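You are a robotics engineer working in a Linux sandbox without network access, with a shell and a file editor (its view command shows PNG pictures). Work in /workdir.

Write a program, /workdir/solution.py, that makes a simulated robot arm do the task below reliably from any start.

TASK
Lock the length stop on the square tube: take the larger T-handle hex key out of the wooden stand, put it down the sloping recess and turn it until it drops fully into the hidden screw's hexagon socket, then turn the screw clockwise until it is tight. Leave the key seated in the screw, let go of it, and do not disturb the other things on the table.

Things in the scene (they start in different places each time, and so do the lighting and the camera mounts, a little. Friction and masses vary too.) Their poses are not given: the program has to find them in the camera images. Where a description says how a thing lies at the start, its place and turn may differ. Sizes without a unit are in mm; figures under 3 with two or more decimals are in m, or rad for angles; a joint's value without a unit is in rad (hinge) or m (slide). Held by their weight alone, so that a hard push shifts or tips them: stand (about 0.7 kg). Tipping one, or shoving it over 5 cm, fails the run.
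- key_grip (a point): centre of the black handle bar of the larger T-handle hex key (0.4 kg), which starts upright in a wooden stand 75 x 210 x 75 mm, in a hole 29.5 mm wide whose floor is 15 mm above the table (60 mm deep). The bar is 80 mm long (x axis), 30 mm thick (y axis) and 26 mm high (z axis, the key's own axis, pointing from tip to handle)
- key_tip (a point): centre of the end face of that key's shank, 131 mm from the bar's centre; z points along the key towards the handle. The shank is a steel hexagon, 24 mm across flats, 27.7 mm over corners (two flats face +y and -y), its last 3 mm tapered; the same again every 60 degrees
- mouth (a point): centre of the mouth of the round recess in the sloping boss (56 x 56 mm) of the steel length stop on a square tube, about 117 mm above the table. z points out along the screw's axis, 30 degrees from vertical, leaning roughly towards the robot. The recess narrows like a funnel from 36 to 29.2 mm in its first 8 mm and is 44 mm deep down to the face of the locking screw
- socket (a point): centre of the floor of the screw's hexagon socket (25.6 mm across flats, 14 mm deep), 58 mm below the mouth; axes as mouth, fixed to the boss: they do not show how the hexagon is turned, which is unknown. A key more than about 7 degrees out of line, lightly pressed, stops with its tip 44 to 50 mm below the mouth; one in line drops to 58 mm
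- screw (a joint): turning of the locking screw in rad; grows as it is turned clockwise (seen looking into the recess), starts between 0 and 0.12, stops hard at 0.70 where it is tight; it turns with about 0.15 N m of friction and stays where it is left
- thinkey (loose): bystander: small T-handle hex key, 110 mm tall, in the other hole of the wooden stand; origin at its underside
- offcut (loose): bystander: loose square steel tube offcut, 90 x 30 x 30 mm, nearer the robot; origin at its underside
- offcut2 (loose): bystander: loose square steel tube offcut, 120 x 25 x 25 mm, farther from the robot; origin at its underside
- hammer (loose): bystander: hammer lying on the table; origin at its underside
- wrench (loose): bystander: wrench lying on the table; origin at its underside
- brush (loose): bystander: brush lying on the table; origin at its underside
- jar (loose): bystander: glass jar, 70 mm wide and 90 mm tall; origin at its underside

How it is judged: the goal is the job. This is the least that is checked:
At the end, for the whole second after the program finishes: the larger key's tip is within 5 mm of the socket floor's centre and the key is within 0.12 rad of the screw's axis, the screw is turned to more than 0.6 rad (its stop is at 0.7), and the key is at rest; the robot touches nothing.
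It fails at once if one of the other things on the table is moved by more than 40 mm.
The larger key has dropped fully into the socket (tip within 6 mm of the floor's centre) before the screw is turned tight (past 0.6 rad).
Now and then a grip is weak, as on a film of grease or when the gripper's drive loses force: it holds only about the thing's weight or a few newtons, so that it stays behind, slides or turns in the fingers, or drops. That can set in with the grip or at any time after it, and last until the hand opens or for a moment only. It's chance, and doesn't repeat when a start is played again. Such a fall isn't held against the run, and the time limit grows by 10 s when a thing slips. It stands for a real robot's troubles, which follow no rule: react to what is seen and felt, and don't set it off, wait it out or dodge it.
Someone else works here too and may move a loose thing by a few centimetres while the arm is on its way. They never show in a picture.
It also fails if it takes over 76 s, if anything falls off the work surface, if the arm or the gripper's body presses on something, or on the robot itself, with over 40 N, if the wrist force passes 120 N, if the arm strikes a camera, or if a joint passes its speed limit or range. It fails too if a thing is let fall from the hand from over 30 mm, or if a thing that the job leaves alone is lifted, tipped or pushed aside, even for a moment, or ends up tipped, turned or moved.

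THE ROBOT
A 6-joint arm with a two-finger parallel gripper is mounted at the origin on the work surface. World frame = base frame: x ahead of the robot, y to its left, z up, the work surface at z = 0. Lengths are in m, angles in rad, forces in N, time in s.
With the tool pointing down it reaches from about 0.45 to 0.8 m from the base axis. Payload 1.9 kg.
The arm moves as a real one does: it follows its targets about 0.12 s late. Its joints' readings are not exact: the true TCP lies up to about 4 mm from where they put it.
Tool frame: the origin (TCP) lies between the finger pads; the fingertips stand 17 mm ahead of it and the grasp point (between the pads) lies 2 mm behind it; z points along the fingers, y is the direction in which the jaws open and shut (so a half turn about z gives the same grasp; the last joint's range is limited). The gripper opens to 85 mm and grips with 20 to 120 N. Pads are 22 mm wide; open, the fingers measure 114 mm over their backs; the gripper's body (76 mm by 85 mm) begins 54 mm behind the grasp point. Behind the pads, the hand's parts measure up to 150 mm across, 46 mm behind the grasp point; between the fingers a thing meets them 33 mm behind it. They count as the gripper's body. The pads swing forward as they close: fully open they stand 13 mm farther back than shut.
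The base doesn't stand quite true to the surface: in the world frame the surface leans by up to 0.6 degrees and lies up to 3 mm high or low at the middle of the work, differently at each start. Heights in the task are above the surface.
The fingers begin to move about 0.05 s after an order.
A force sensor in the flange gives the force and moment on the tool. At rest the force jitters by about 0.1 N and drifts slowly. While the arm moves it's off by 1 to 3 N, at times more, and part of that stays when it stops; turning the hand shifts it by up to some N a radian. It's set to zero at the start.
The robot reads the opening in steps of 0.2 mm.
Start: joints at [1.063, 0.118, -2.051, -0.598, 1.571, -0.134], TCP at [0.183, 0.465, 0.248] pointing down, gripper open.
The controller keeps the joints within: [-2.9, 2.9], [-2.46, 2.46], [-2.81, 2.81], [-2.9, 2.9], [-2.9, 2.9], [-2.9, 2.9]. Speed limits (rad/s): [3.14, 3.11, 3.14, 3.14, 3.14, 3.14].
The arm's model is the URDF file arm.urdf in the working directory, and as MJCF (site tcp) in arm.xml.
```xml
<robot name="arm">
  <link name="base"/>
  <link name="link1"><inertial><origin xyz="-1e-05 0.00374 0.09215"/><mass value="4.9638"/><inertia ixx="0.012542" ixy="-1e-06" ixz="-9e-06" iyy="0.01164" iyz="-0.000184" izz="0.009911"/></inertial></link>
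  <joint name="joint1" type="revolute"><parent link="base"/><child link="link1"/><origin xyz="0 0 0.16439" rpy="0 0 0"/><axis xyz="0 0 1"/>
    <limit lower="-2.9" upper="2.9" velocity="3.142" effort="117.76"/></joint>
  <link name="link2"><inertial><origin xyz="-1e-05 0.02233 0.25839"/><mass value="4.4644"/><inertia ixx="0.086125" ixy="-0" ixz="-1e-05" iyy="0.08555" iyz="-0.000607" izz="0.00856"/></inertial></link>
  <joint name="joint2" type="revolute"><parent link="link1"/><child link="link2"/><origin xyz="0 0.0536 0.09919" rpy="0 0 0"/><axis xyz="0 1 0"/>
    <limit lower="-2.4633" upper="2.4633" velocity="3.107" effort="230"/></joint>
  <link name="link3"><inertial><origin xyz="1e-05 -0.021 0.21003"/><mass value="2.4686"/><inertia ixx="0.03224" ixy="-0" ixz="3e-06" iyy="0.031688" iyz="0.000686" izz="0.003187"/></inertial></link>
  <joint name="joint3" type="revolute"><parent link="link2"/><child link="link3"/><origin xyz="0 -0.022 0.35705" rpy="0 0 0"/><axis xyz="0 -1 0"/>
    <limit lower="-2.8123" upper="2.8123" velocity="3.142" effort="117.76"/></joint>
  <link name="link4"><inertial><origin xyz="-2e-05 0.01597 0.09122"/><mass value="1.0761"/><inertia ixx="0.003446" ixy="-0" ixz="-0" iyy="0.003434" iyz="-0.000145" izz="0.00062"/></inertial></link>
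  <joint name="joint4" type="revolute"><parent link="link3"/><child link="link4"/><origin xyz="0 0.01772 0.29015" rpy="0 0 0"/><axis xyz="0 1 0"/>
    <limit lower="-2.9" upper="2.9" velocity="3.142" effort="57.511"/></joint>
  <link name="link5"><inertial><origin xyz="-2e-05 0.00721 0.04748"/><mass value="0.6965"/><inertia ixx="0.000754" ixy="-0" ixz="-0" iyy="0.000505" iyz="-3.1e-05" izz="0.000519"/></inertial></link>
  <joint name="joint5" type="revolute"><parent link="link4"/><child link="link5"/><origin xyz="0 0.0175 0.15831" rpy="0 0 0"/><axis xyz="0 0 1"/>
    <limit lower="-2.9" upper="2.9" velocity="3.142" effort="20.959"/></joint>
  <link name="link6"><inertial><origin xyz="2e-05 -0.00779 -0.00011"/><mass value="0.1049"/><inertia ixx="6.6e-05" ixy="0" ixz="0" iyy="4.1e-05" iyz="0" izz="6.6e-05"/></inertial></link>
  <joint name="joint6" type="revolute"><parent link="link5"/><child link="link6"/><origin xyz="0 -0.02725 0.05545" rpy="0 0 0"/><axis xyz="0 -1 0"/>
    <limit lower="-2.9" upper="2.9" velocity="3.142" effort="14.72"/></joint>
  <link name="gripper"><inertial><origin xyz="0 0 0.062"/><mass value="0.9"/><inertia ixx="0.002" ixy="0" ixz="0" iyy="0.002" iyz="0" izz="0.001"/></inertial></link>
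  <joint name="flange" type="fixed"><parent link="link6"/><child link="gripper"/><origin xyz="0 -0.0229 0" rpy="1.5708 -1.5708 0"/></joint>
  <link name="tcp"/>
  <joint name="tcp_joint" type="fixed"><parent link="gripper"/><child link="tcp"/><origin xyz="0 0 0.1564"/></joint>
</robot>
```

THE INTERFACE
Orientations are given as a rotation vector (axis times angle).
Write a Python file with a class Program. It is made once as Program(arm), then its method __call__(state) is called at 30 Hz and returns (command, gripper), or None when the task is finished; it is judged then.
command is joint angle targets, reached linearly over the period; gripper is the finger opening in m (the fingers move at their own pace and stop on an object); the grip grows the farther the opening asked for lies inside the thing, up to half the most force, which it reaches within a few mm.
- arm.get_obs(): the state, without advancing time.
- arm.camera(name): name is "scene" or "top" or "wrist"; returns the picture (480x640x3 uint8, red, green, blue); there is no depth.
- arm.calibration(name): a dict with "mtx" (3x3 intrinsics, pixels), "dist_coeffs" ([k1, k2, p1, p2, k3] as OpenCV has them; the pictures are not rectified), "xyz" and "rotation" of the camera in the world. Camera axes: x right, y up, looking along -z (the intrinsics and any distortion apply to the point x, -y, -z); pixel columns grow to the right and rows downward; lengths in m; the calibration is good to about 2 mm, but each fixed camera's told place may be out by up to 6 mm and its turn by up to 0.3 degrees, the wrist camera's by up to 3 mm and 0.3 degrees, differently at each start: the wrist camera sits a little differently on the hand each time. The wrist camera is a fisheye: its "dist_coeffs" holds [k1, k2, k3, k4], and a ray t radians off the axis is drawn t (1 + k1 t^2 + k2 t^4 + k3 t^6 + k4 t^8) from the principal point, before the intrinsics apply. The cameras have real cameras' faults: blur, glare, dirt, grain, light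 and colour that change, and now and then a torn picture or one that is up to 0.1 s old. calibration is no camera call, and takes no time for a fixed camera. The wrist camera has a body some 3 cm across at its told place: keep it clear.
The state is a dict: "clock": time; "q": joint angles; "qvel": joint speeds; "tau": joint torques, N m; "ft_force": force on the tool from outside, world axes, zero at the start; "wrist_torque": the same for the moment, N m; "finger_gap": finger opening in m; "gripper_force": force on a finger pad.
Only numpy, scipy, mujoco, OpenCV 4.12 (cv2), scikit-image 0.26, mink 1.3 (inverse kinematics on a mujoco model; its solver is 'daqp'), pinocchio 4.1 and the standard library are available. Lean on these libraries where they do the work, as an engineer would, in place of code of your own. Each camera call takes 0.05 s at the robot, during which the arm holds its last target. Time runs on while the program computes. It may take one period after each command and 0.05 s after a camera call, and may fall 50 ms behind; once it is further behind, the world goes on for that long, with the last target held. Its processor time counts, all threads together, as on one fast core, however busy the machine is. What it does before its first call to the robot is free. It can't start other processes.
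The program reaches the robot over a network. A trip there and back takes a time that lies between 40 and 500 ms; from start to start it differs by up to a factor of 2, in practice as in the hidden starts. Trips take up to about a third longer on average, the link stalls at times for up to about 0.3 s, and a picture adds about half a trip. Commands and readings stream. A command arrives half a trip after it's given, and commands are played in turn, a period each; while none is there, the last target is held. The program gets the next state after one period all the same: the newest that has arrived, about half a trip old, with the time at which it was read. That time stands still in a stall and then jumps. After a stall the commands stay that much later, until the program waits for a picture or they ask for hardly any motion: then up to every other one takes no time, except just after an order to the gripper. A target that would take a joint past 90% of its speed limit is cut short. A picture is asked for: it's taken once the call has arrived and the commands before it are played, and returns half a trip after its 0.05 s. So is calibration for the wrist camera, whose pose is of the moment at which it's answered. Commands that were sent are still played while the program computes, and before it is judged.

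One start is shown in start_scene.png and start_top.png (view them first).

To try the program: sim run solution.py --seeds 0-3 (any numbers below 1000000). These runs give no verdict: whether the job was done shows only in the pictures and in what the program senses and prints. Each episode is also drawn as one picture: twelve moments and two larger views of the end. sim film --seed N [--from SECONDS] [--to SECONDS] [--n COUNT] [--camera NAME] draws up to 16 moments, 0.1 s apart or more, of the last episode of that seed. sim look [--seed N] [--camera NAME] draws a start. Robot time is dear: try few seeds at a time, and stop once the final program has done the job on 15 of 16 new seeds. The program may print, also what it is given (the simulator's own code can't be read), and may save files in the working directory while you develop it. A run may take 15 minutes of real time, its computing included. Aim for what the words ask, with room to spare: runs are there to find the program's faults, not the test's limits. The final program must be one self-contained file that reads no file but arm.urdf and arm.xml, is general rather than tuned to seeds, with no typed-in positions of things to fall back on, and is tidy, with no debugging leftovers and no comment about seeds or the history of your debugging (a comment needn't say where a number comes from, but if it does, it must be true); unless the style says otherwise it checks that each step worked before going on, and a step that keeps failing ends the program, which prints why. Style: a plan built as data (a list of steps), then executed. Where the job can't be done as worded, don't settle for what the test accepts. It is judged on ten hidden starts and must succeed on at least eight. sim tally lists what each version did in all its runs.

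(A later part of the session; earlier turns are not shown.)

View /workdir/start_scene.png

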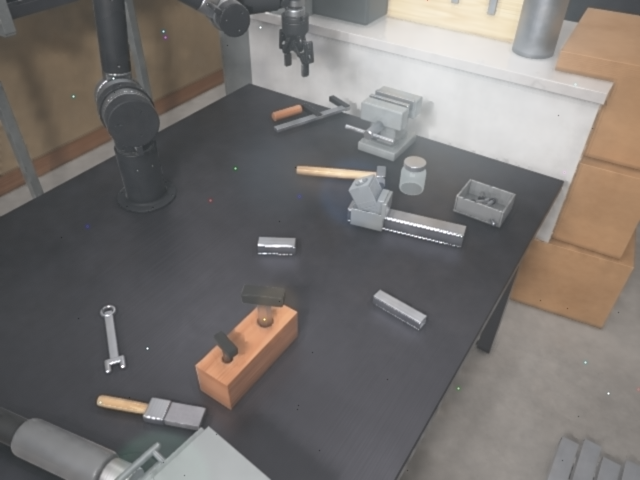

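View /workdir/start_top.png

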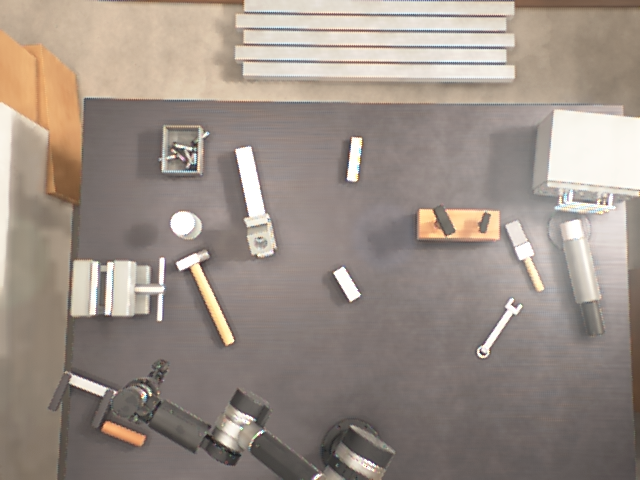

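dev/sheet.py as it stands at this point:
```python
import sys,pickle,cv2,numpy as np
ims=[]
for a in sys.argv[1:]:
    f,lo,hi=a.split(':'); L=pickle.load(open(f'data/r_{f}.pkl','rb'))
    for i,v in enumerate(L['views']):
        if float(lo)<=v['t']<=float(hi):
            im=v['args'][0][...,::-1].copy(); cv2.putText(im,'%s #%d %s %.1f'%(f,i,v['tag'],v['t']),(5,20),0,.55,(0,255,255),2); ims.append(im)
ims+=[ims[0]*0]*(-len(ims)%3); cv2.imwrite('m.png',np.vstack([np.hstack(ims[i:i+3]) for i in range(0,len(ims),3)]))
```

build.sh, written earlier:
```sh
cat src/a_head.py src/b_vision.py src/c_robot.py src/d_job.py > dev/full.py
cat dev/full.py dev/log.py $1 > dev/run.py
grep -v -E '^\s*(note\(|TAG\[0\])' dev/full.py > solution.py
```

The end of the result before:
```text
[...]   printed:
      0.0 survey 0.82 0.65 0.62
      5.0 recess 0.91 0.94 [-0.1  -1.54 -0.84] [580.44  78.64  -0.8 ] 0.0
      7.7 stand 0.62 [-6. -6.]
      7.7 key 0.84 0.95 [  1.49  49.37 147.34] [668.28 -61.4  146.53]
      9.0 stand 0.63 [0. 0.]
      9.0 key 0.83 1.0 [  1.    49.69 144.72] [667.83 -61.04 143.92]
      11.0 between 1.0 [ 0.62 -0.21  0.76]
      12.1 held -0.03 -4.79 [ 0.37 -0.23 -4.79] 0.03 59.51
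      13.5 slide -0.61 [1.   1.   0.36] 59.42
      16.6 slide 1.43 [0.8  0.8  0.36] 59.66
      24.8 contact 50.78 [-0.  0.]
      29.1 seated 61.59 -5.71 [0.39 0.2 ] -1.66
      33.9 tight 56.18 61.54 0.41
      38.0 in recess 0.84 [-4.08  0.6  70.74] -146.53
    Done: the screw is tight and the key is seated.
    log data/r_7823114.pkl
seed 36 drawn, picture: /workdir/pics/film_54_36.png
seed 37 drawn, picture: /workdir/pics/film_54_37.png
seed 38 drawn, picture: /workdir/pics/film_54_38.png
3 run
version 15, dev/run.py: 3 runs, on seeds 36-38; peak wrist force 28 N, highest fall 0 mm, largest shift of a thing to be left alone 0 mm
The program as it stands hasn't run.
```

```bash
cd /workdir && cat > dev/weak.py <<'E'


_P2=Program
_CASES=[l.split(';') for l in open('dev/cases.txt').read().strip().split('\n')]
class Program(_P2):
    n=0; left=None; case=None
    def __call__(self,s):
        if self.case is None:
            for i,c in enumerate(_CASES):
                try: os.mkdir('data/case_%d'%i); self.case=c; print('case',c); break
                except FileExistsError: pass
        if self.left: s=dict(s,gripper_force=59.,finger_gap=.0293)
        elif self.left==0 and self.job.robot.opening==SHUT and self.hide>0:
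            self.hide-=1; s=dict(s,gripper_force=59.,finger_gap=min(.0293,s['finger_gap']))
        out=_P2.__call__(self,s)
        if out is None: return out
        tag,cond,dur=self.case
        if TAG[0].startswith(tag): 
            self.n+=1; n=self.n; d=self.job.feed.goal_depth/MM if self.job.feed else -99
            if self.left is None and eval(cond): self.left=int(dur); self.hide=18; print('weak at',s['clock'],n,d)
        if self.left:
            if out[1]>SHUT: self.left=0
            else: self.left-=1; out=(out[0],.0308)
        return out
E
cat > dev/cases.txt <<'E'
enter the recess;d>4;12
lower the key to;d>28;9999
seat;n>20;9999
lift;n>14;9999
E
rm -rf data/case_*; sh build.sh dev/weak.py; sim run dev/run.py --seeds 39-42 2>&1 | grep -v -E ' (stand|key|recess|between|held|survey) [-0-9]' ; sim tally | tail -2
```

```text
seed 39: ran (46.16 s, 0.94 s of it while the program computed)
  peaks (forces smoothed over 0.04 s; joint_speed as a share of its limit): {'wrist_N': 20.23, 'joint_speed': 0.59}
  printed:
    case ['seat', 'n>20', '9999']
      14.6 slide 0.21 [1.   1.   0.44] 59.42
      18.3 slide 0.83 [0.76 0.32 0.28] 59.65
      26.1 contact 49.1 [0. 0.]
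    weak at 26.5917 21 49.187279962078385
      34.3 seated 53.32 45.5 [1.08 0.03] -0.77
      39.6 tight 61.72 53.89 0.39
    Done: the screw is tight and the key is seated.
    log data/r_7911570.pkl
seed 40: ran (53.51 s, 0.92 s of it while the program computed)
  peaks (forces smoothed over 0.04 s; joint_speed as a share of its limit): {'wrist_N': 29.43, 'joint_speed': 0.6}
  printed:
    case ['lift', 'n>14', '9999']
    weak at 14.475 15 -99
      15.0 slide 11.78 [0.8  0.8  0.84] 0.07
    15.5 s: could not lift the key: the grip is weak.
    18.6 s: could not lift the key: the grip is weak.
    21.6 s: could not lift the key: the grip is weak.
    24.6 s: could not lift the key: the grip is weak.
      28.8 slide 0.51 [0.96 0.96 0.24] 59.41
      32.1 slide -0.83 [0.6  0.52 0.56] 59.66
      42.4 contact 55.64 [ 1.38 -1.11]
      43.5 seated 58.92 0.06 [ 0.36 -1.25] None
      46.9 tight 45.2 58.75 0.38
    Done: the screw is tight and the key is seated.
    log data/r_7913194.pkl
seed 41: ran (54.15 s, 1.82 s of it while the program computed)
  peaks (forces smoothed over 0.04 s; joint_speed as a share of its limit): {'wrist_N': 36.86, 'joint_speed': 0.62}
  printed:
    case ['enter the recess', 'd>4', '12']
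      14.3 slide -0.07 [1.   1.   0.28] 59.56
      17.6 slide 3.75 [0.52 0.44 0.48] 60.42
    weak at 20.3417 70 4.101463921042664
    21.2 s: could not enter the recess: the key has slipped out of the fingers.
      24.2 lost recess [0.39 0.44 0.87] [ 0.71  0.19 -0.  ] 21.5
    24.7 s: could not find the key on the table: the key stands in the recess.
    32.1 s: could not straighten the key: the grip is weak.
      42.4 contact 59.73 [0. 0.]
      43.4 seated 60.46 -0.04 [-0.14  0.01] None
      47.8 tight 53.17 60.12 0.38
    Done: the screw is tight and the key is seated.
    log data/r_7932361.pkl
seed 42: ran (76.06 s, 1.72 s of it while the program computed)
  peaks (forces smoothed over 0.04 s; joint_speed as a share of its limit): {'wrist_N': 6.92, 'joint_speed': 0.62}
  printed:
    case ['lower the key to', 'd>28', '9999']
      13.5 slide 0.1 [1.  1.  0.4] 59.44
      16.6 slide 0.61 [0.96 0.96 0.48] 59.67
    weak at 21.4333 30 28.251219540667478
      24.3 contact 40.69 [ 1.15 -0.07]
    37.3 s: could not seat the key in the socket: the key does not drop into the socket.
    47.6 s: could not straighten the key: the grip is weak.
    55.7 s: could not straighten the key: the grip is weak.
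    63.9 s: could not straighten the key: the grip is weak.
    72.2 s: could not straighten the key: the grip is weak.
    74.5 s: could not sight the key in the recess: time is up.
    Giving up after 1 attempt(s) to sight the key in the recess.
    log data/r_7970505.pkl
seed 39 drawn, picture: /workdir/pics/film_58_39.png
seed 40 drawn, picture: /workdir/pics/film_58_40.png
seed 41 drawn, picture: /workdir/pics/film_58_41.png
seed 42 drawn, picture: /workdir/pics/film_58_42.png
4 run
version 16, dev/run.py: 4 runs, on seeds 39-42; peak wrist force 37 N, highest fall 11 mm, largest shift of a thing to be left alone 1 mm
The program as it stands hasn't run.
```

```bash
cd /workdir && python dev/plot.py data/r_7970505.pkl 19 49; cp m.png m3.png; python dev/plot.py data/r_7911570.pkl 24 45
```

View /workdir/m3.png

View /workdir/m.png

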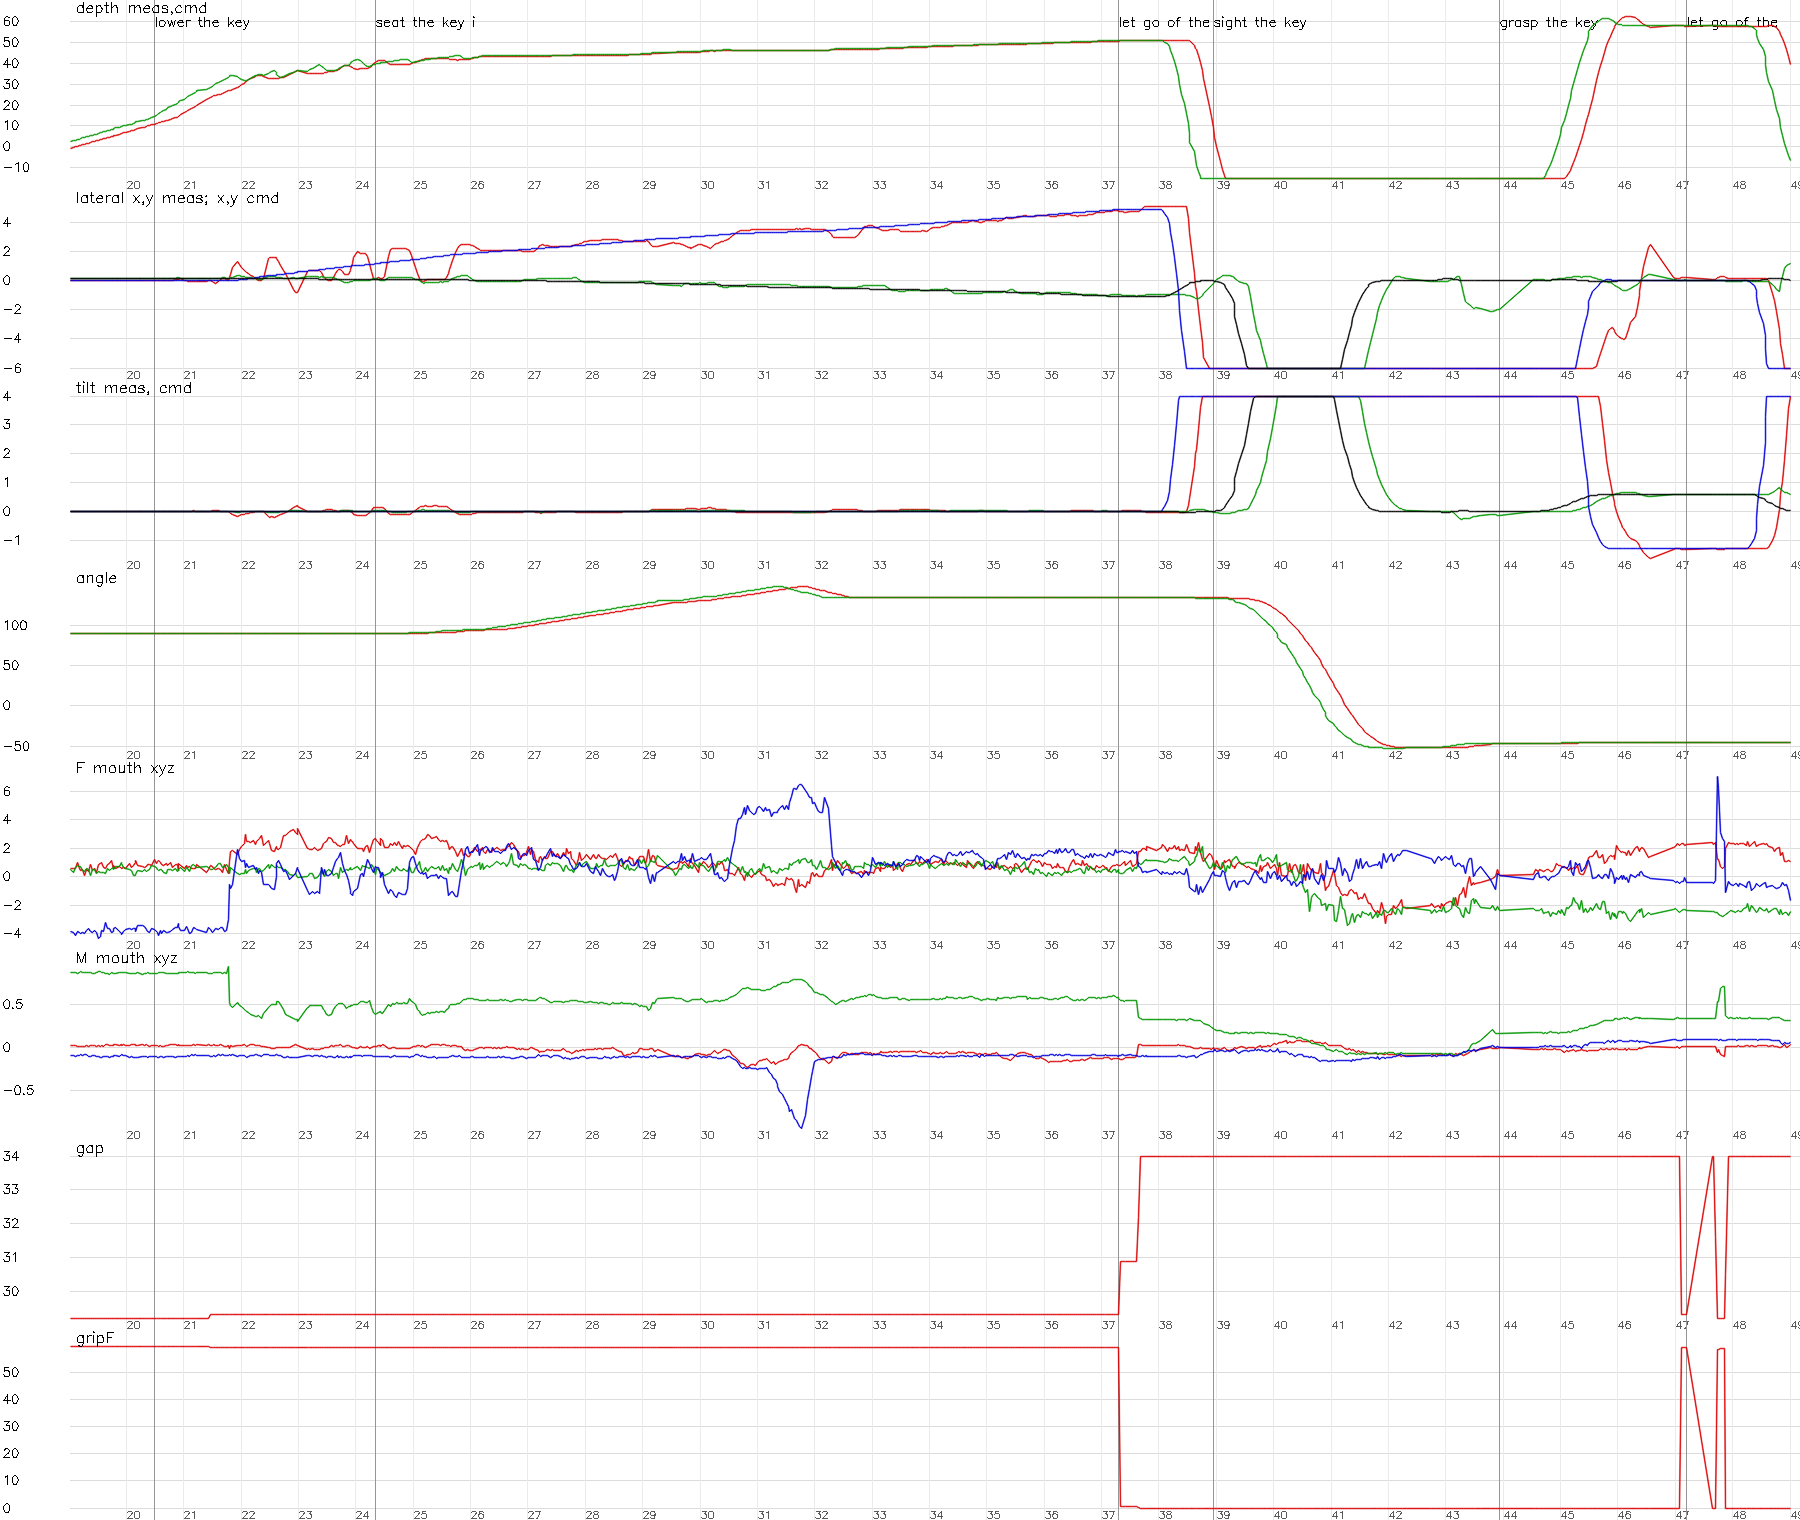

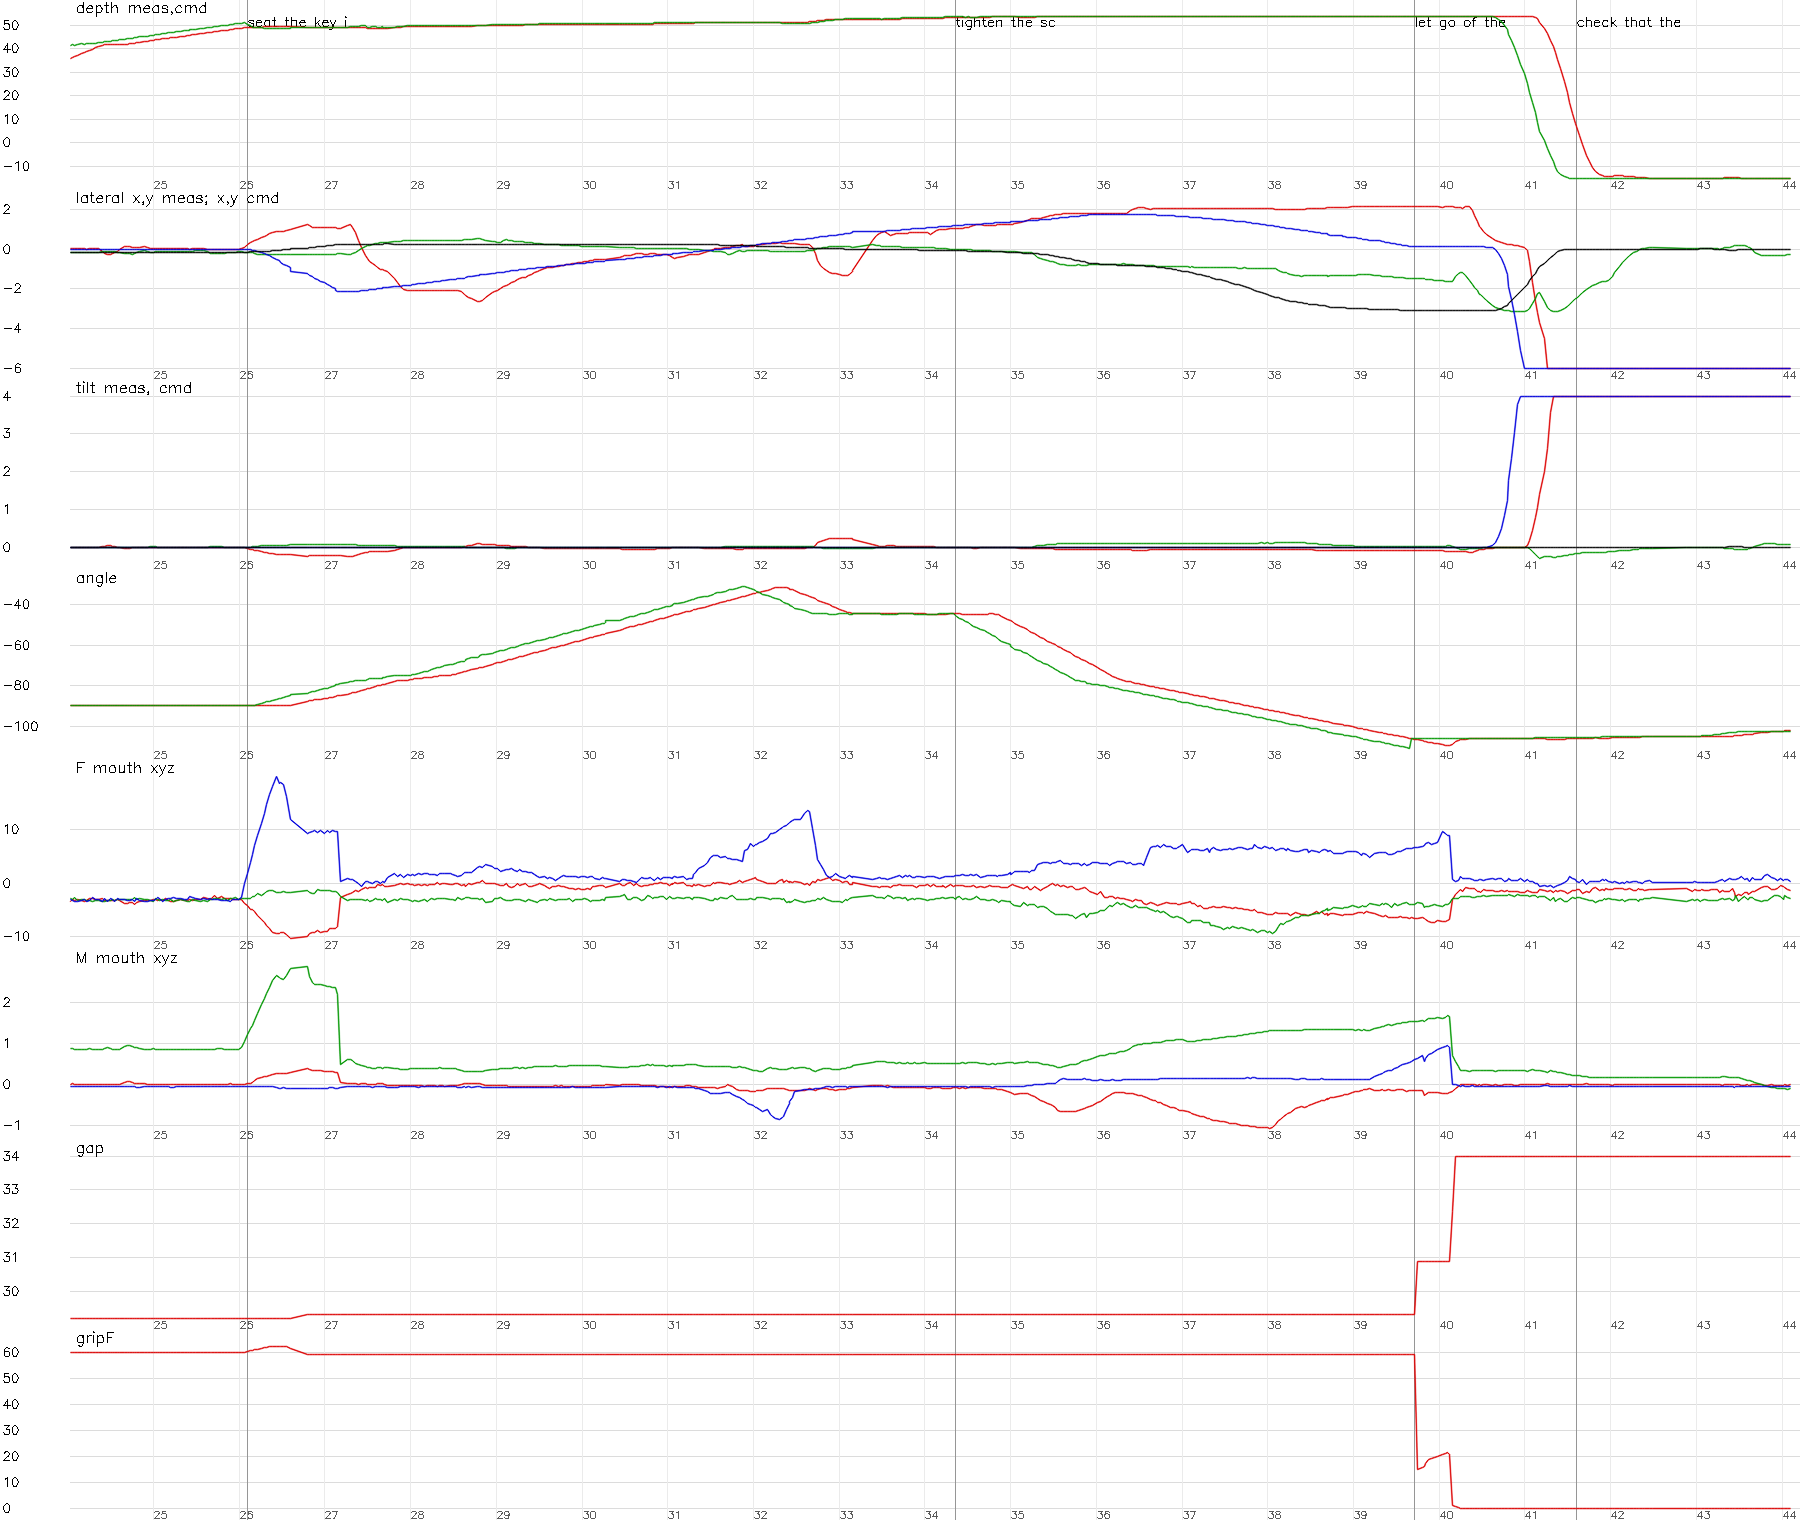

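```bash
cd /workdir && sed -i 's/if out\[1\]>SHUT: self.left=0/if out[1]>SHUT: self.left=self.hide=0/' dev/weak.py && cat > dev/cases.txt <<'E'
carry;n>30;12
carry;n>45;12
carry;n>60;12
enter the recess;n>8;12
E
rm -rf data/case_*; sh build.sh dev/weak.py; sim run dev/run.py --seeds 43-46 2>&1 | grep -v -E '[0-9] (stand|key|recess|between|held|survey) [-0-9]' ; sim tally | tail -2
```

```text
seed 43: ran (44.28 s, 0.92 s of it while the program computed)
  peaks (forces smoothed over 0.04 s; joint_speed as a share of its limit): {'wrist_N': 26.54, 'joint_speed': 0.59}
  printed:
    case ['enter the recess', 'n>8', '12']
      14.2 slide -0.05 [0.88 0.88 0.48] 59.34
      17.2 slide 0.99 [0.44 0.16 0.28] 59.61
    weak at 17.9583 9 -99
      26.6 contact 46.18 [4.74 0.1 ]
      33.9 seated 57.34 35.56 [2.51 1.9 ] None
      37.9 tight 50.49 57.22 0.41
      42.1 in recess 0.91 [-4.52  1.18 70.75] -99.8
    Done: the screw is tight and the key is seated.
    log data/r_8065418.pkl
seed 44: ran (36.43 s, 2.3 s of it while the program computed)
  peaks (forces smoothed over 0.04 s; joint_speed as a share of its limit): {'wrist_N': 5.64, 'joint_speed': 0.62}
  printed:
    case ['carry', 'n>30', '12']
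      13.4 slide 0.34 [1.   1.   0.32] 59.48
    weak at 14.9917 31 -99
    15.8 s: could not carry the key to the recess: the key has slipped out of the fingers.
      17.9 lost table [0.6  0.45] [ 0.67  0.27 -0.  ] 18.5
      19.8 lying 0.33 0.46 [680.07 269.76  -1.91] [ 0.  0. -0.]
    20.2 s: could not find the key on the table: the key does not lie flat on the table.
      22.6 lost table [0.37 0.38] [ 0.57  0.19 -0.  ] 21.0
    23.0 s: could not find the key on the table: the key is nowhere to be seen.
      25.3 lost table [0.57 0.42] [ 0.66  0.27 -0.  ] 15.5
      27.1 lying 0.4 0.46 [654.05 257.11  -2.06] [-0.   -0.01 -0.  ]
    27.4 s: could not find the key on the table: the key does not lie flat on the table.
      29.7 lost table [0.6  0.43] [ 0.67  0.27 -0.  ] 14.0
      31.5 lying 0.4 0.37 [660.66 263.53  -1.86] [ 0.    0.01 -0.  ]
    31.9 s: could not find the key on the table: the key does not lie flat on the table.
      34.3 lost table [0.39 0.34] [ 0.58  0.2  -0.  ] 14.0
    34.7 s: could not find the key on the table: the key is nowhere to be seen.
    Giving up after 5 attempt(s) to find the key on the table.
    log data/r_8052253.pkl
seed 45: ran (47.52 s, 0.68 s of it while the program computed)
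  peaks (forces smoothed over 0.04 s; joint_speed as a share of its limit): {'wrist_N': 36.32, 'joint_speed': 0.52}
  printed:
    case ['carry', 'n>60', '12']
      15.7 slide 0.78 [0.88 0.88 0.32] 59.44
    weak at 18.2917 61 -99
      19.3 slide 5.02 [0.6  0.52 0.64] 59.29
    25.4 s: could not enter the recess: the key does not go into the funnel.
    30.3 s: could not enter the recess: the key does not go into the funnel.
    35.4 s: could not enter the recess: the key does not go into the funnel.
    40.3 s: could not enter the recess: the key does not go into the funnel.
    45.8 s: could not enter the recess: the key does not go into the funnel.
    Giving up after 5 attempt(s) to enter the recess.
    log data/r_8062355.pkl
seed 46: ran (52.82 s, 1.18 s of it while the program computed)
  peaks (forces smoothed over 0.04 s; joint_speed as a share of its limit): {'wrist_N': 33.29, 'joint_speed': 0.62}
  printed:
    case ['carry', 'n>45', '12']
      14.1 slide 0.04 [0.96 0.96 0.24] 59.43
    weak at 16.05 46 -99
      17.5 slide -4.3 [0.64 0.44 0.44] 59.1
    27.5 s: could not lower the key to the screw: the key sticks in the recess.
      32.0 in recess 0.87 [-8.64  1.18 80.59] -87.97
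      38.1 contact 49.89 [ 0.76 -0.68]
      43.6 seated 60.73 18.76 [-2.07 -0.14] None
      46.6 tight 39.16 60.53 0.4
      50.7 in recess 0.95 [-4.81  1.23 71.31] -102.71
    Done: the screw is tight and the key is seated.
    log data/r_8085588.pkl
seed 43 drawn, picture: /workdir/pics/film_62_43.png
seed 44 drawn, picture: /workdir/pics/film_62_44.png
seed 45 drawn, picture: /workdir/pics/film_62_45.png
seed 46 drawn, picture: /workdir/pics/film_62_46.png
4 run
version 17, dev/run.py: 4 runs, on seeds 43-46; peak wrist force 36 N, highest fall 60 mm, largest shift of a thing to be left alone 48 mm
The program as it stands hasn't run.
```

View /workdir/pics/film_62_44.png

```bash
cd /workdir && python dev/sheet.py 8052253:17:28 && cp m.png m3.png && python dev/plot.py data/r_8062355.pkl 17 46
```

View /workdir/pics/film_62_45.png

View /workdir/m.png

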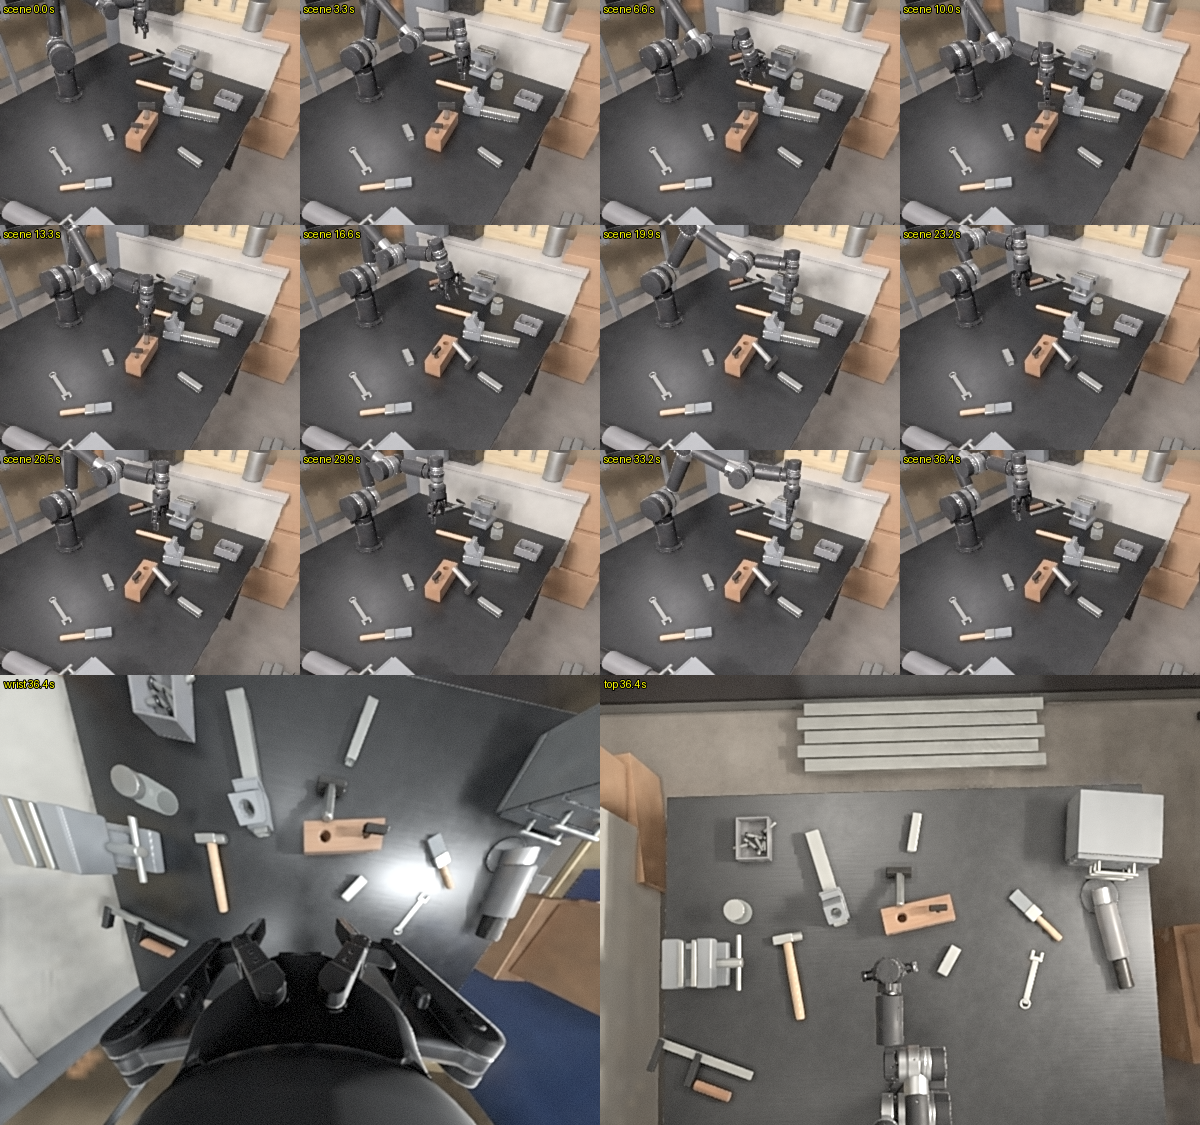

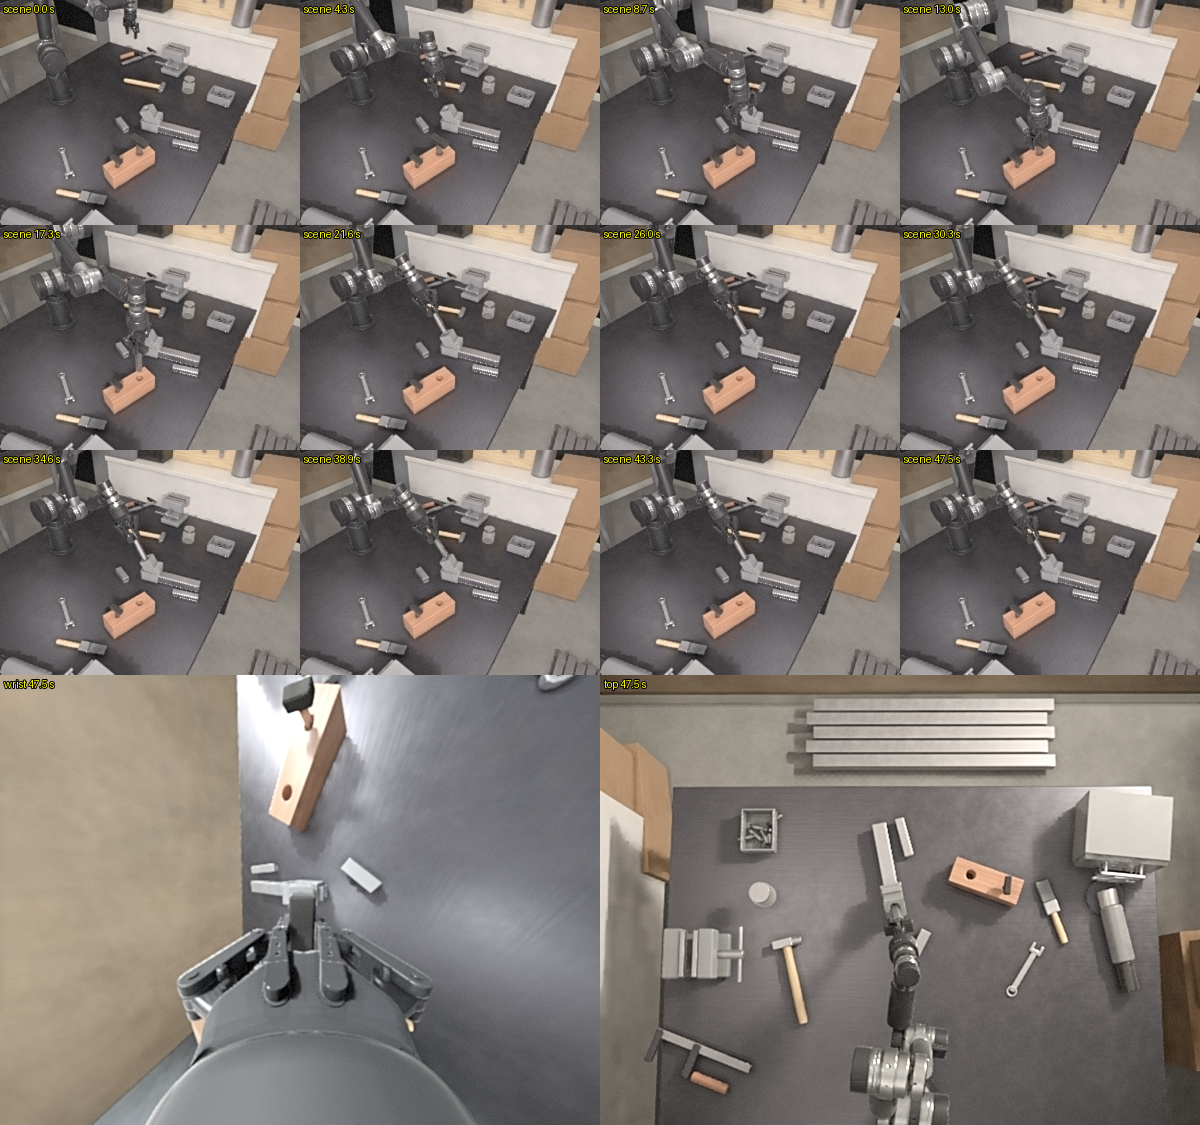

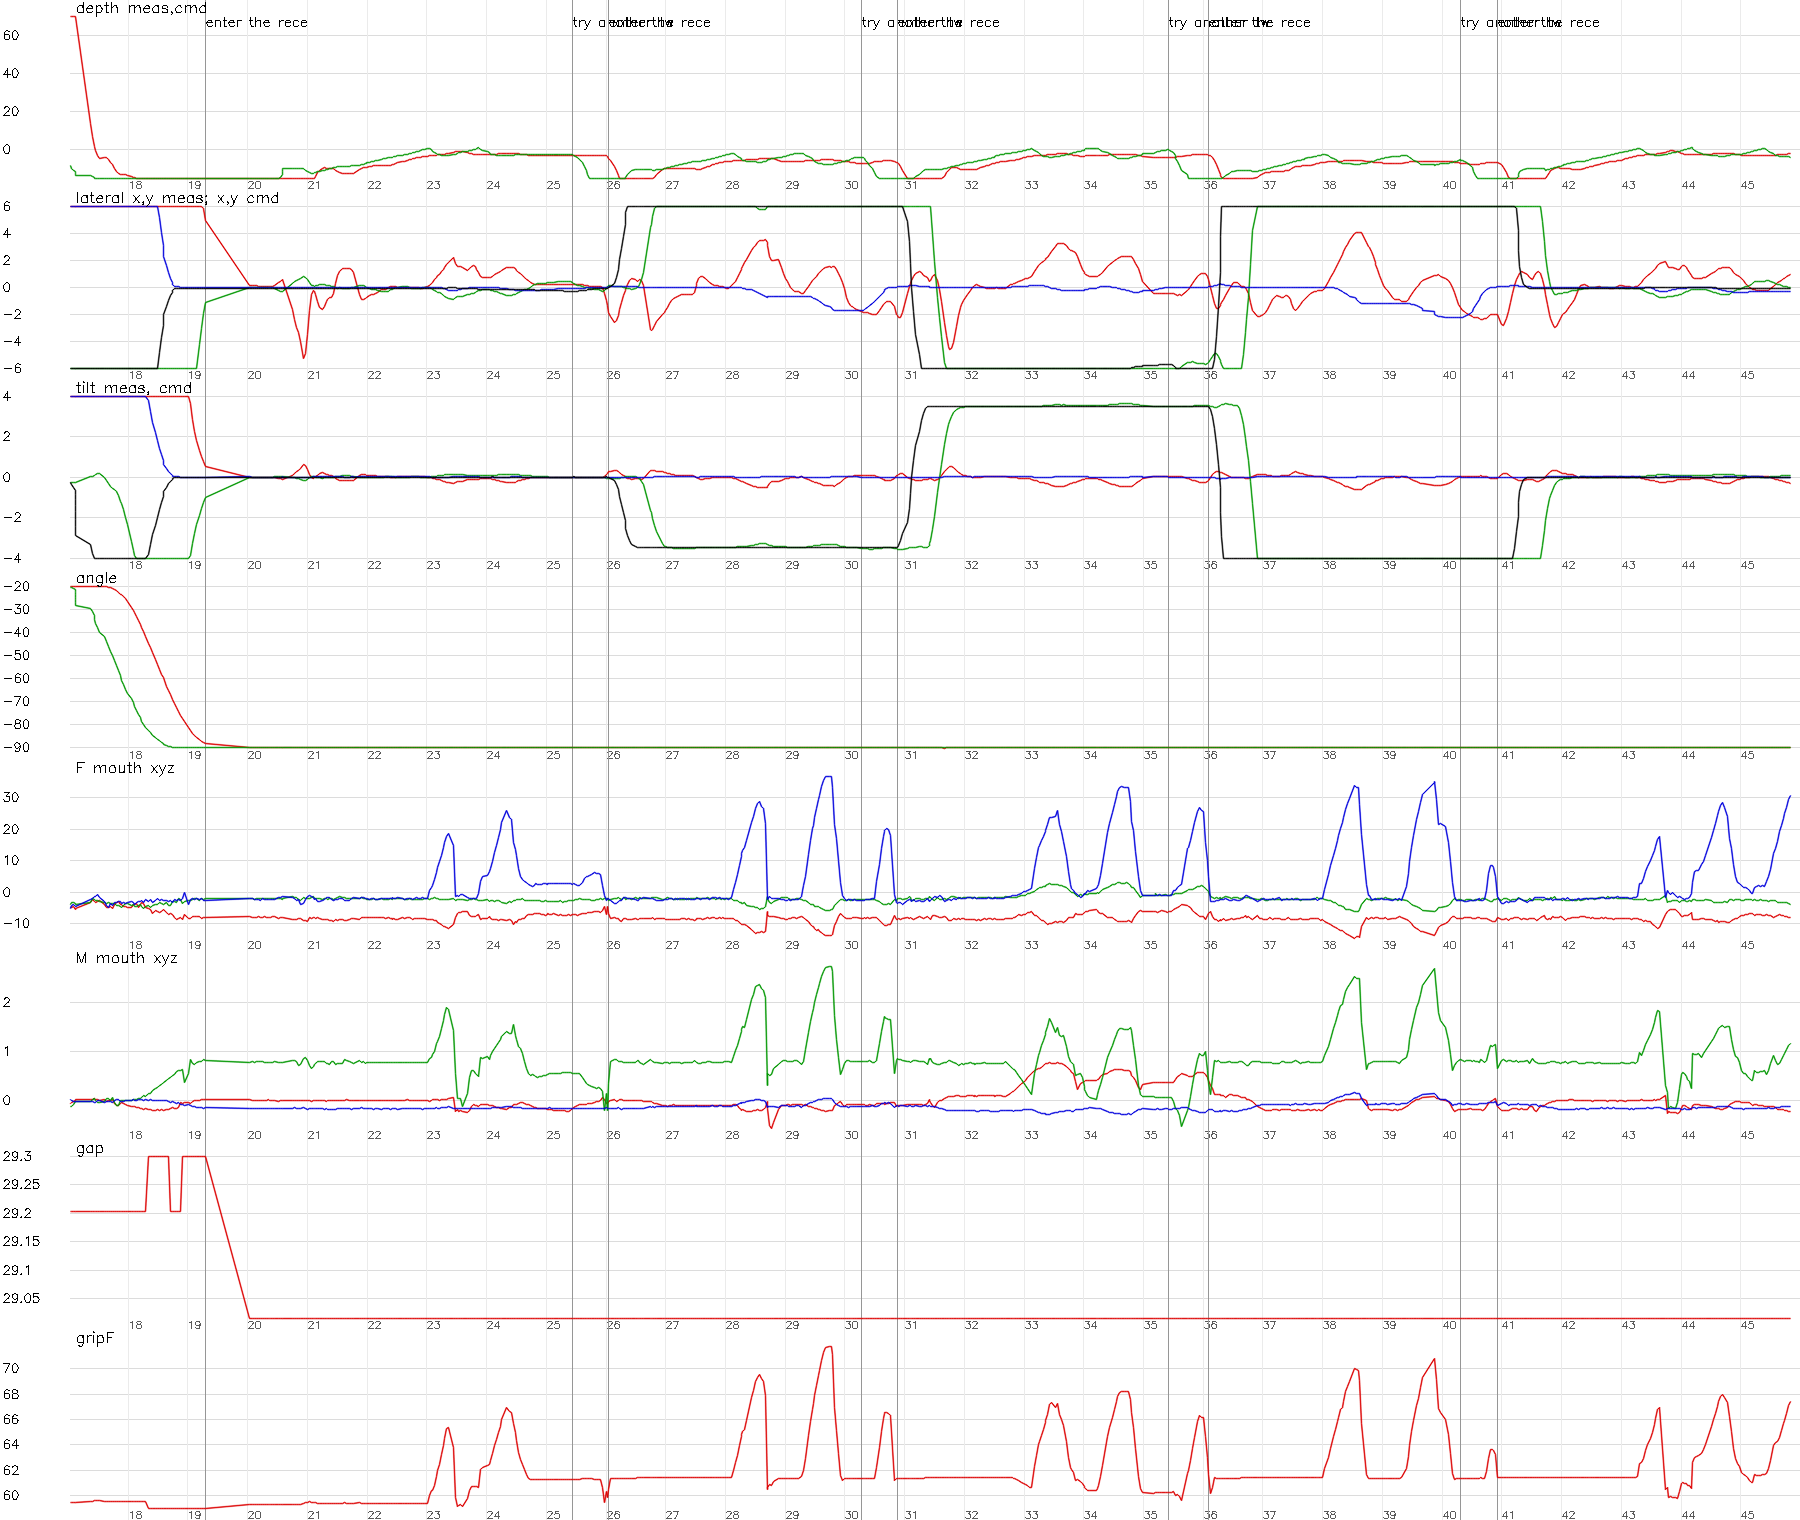

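```bash
cd /workdir && sim film --seed 45 --from 22 --to 35 --n 4 --camera scene && sim film --seed 45 --from 25.2 --to 29.8 --n 2 --camera top; python - <<'E'
import cv2,numpy as np,glob,os,pickle
fs=sorted(glob.glob('pics/part_*'),key=os.path.getmtime)[-2:]
a=cv2.imread(fs[0]); b=cv2.imread(fs[1]); print(a.shape,b.shape)
z=lambda im:cv2.resize(im,(400,400),interpolation=cv2.INTER_CUBIC)
r1=[z(a[y+150:y+280,x+220:x+350]) for y in (0,450) for x in (0,600)]
L=pickle.load(open('data/r_8062355.pkl','rb'))
r2=[z(v['args'][0][170:330,240:400,::-1]) for v in L['views'][-4:]]
cv2.imwrite('m.png',np.vstack([np.hstack(r1),np.hstack(r2)]))
E
```

View /workdir/m.png

```text
picture: /workdir/pics/part_10_45.png
picture: /workdir/pics/part_11_45.png
(900, 1200, 3) (450, 1200, 3)
```

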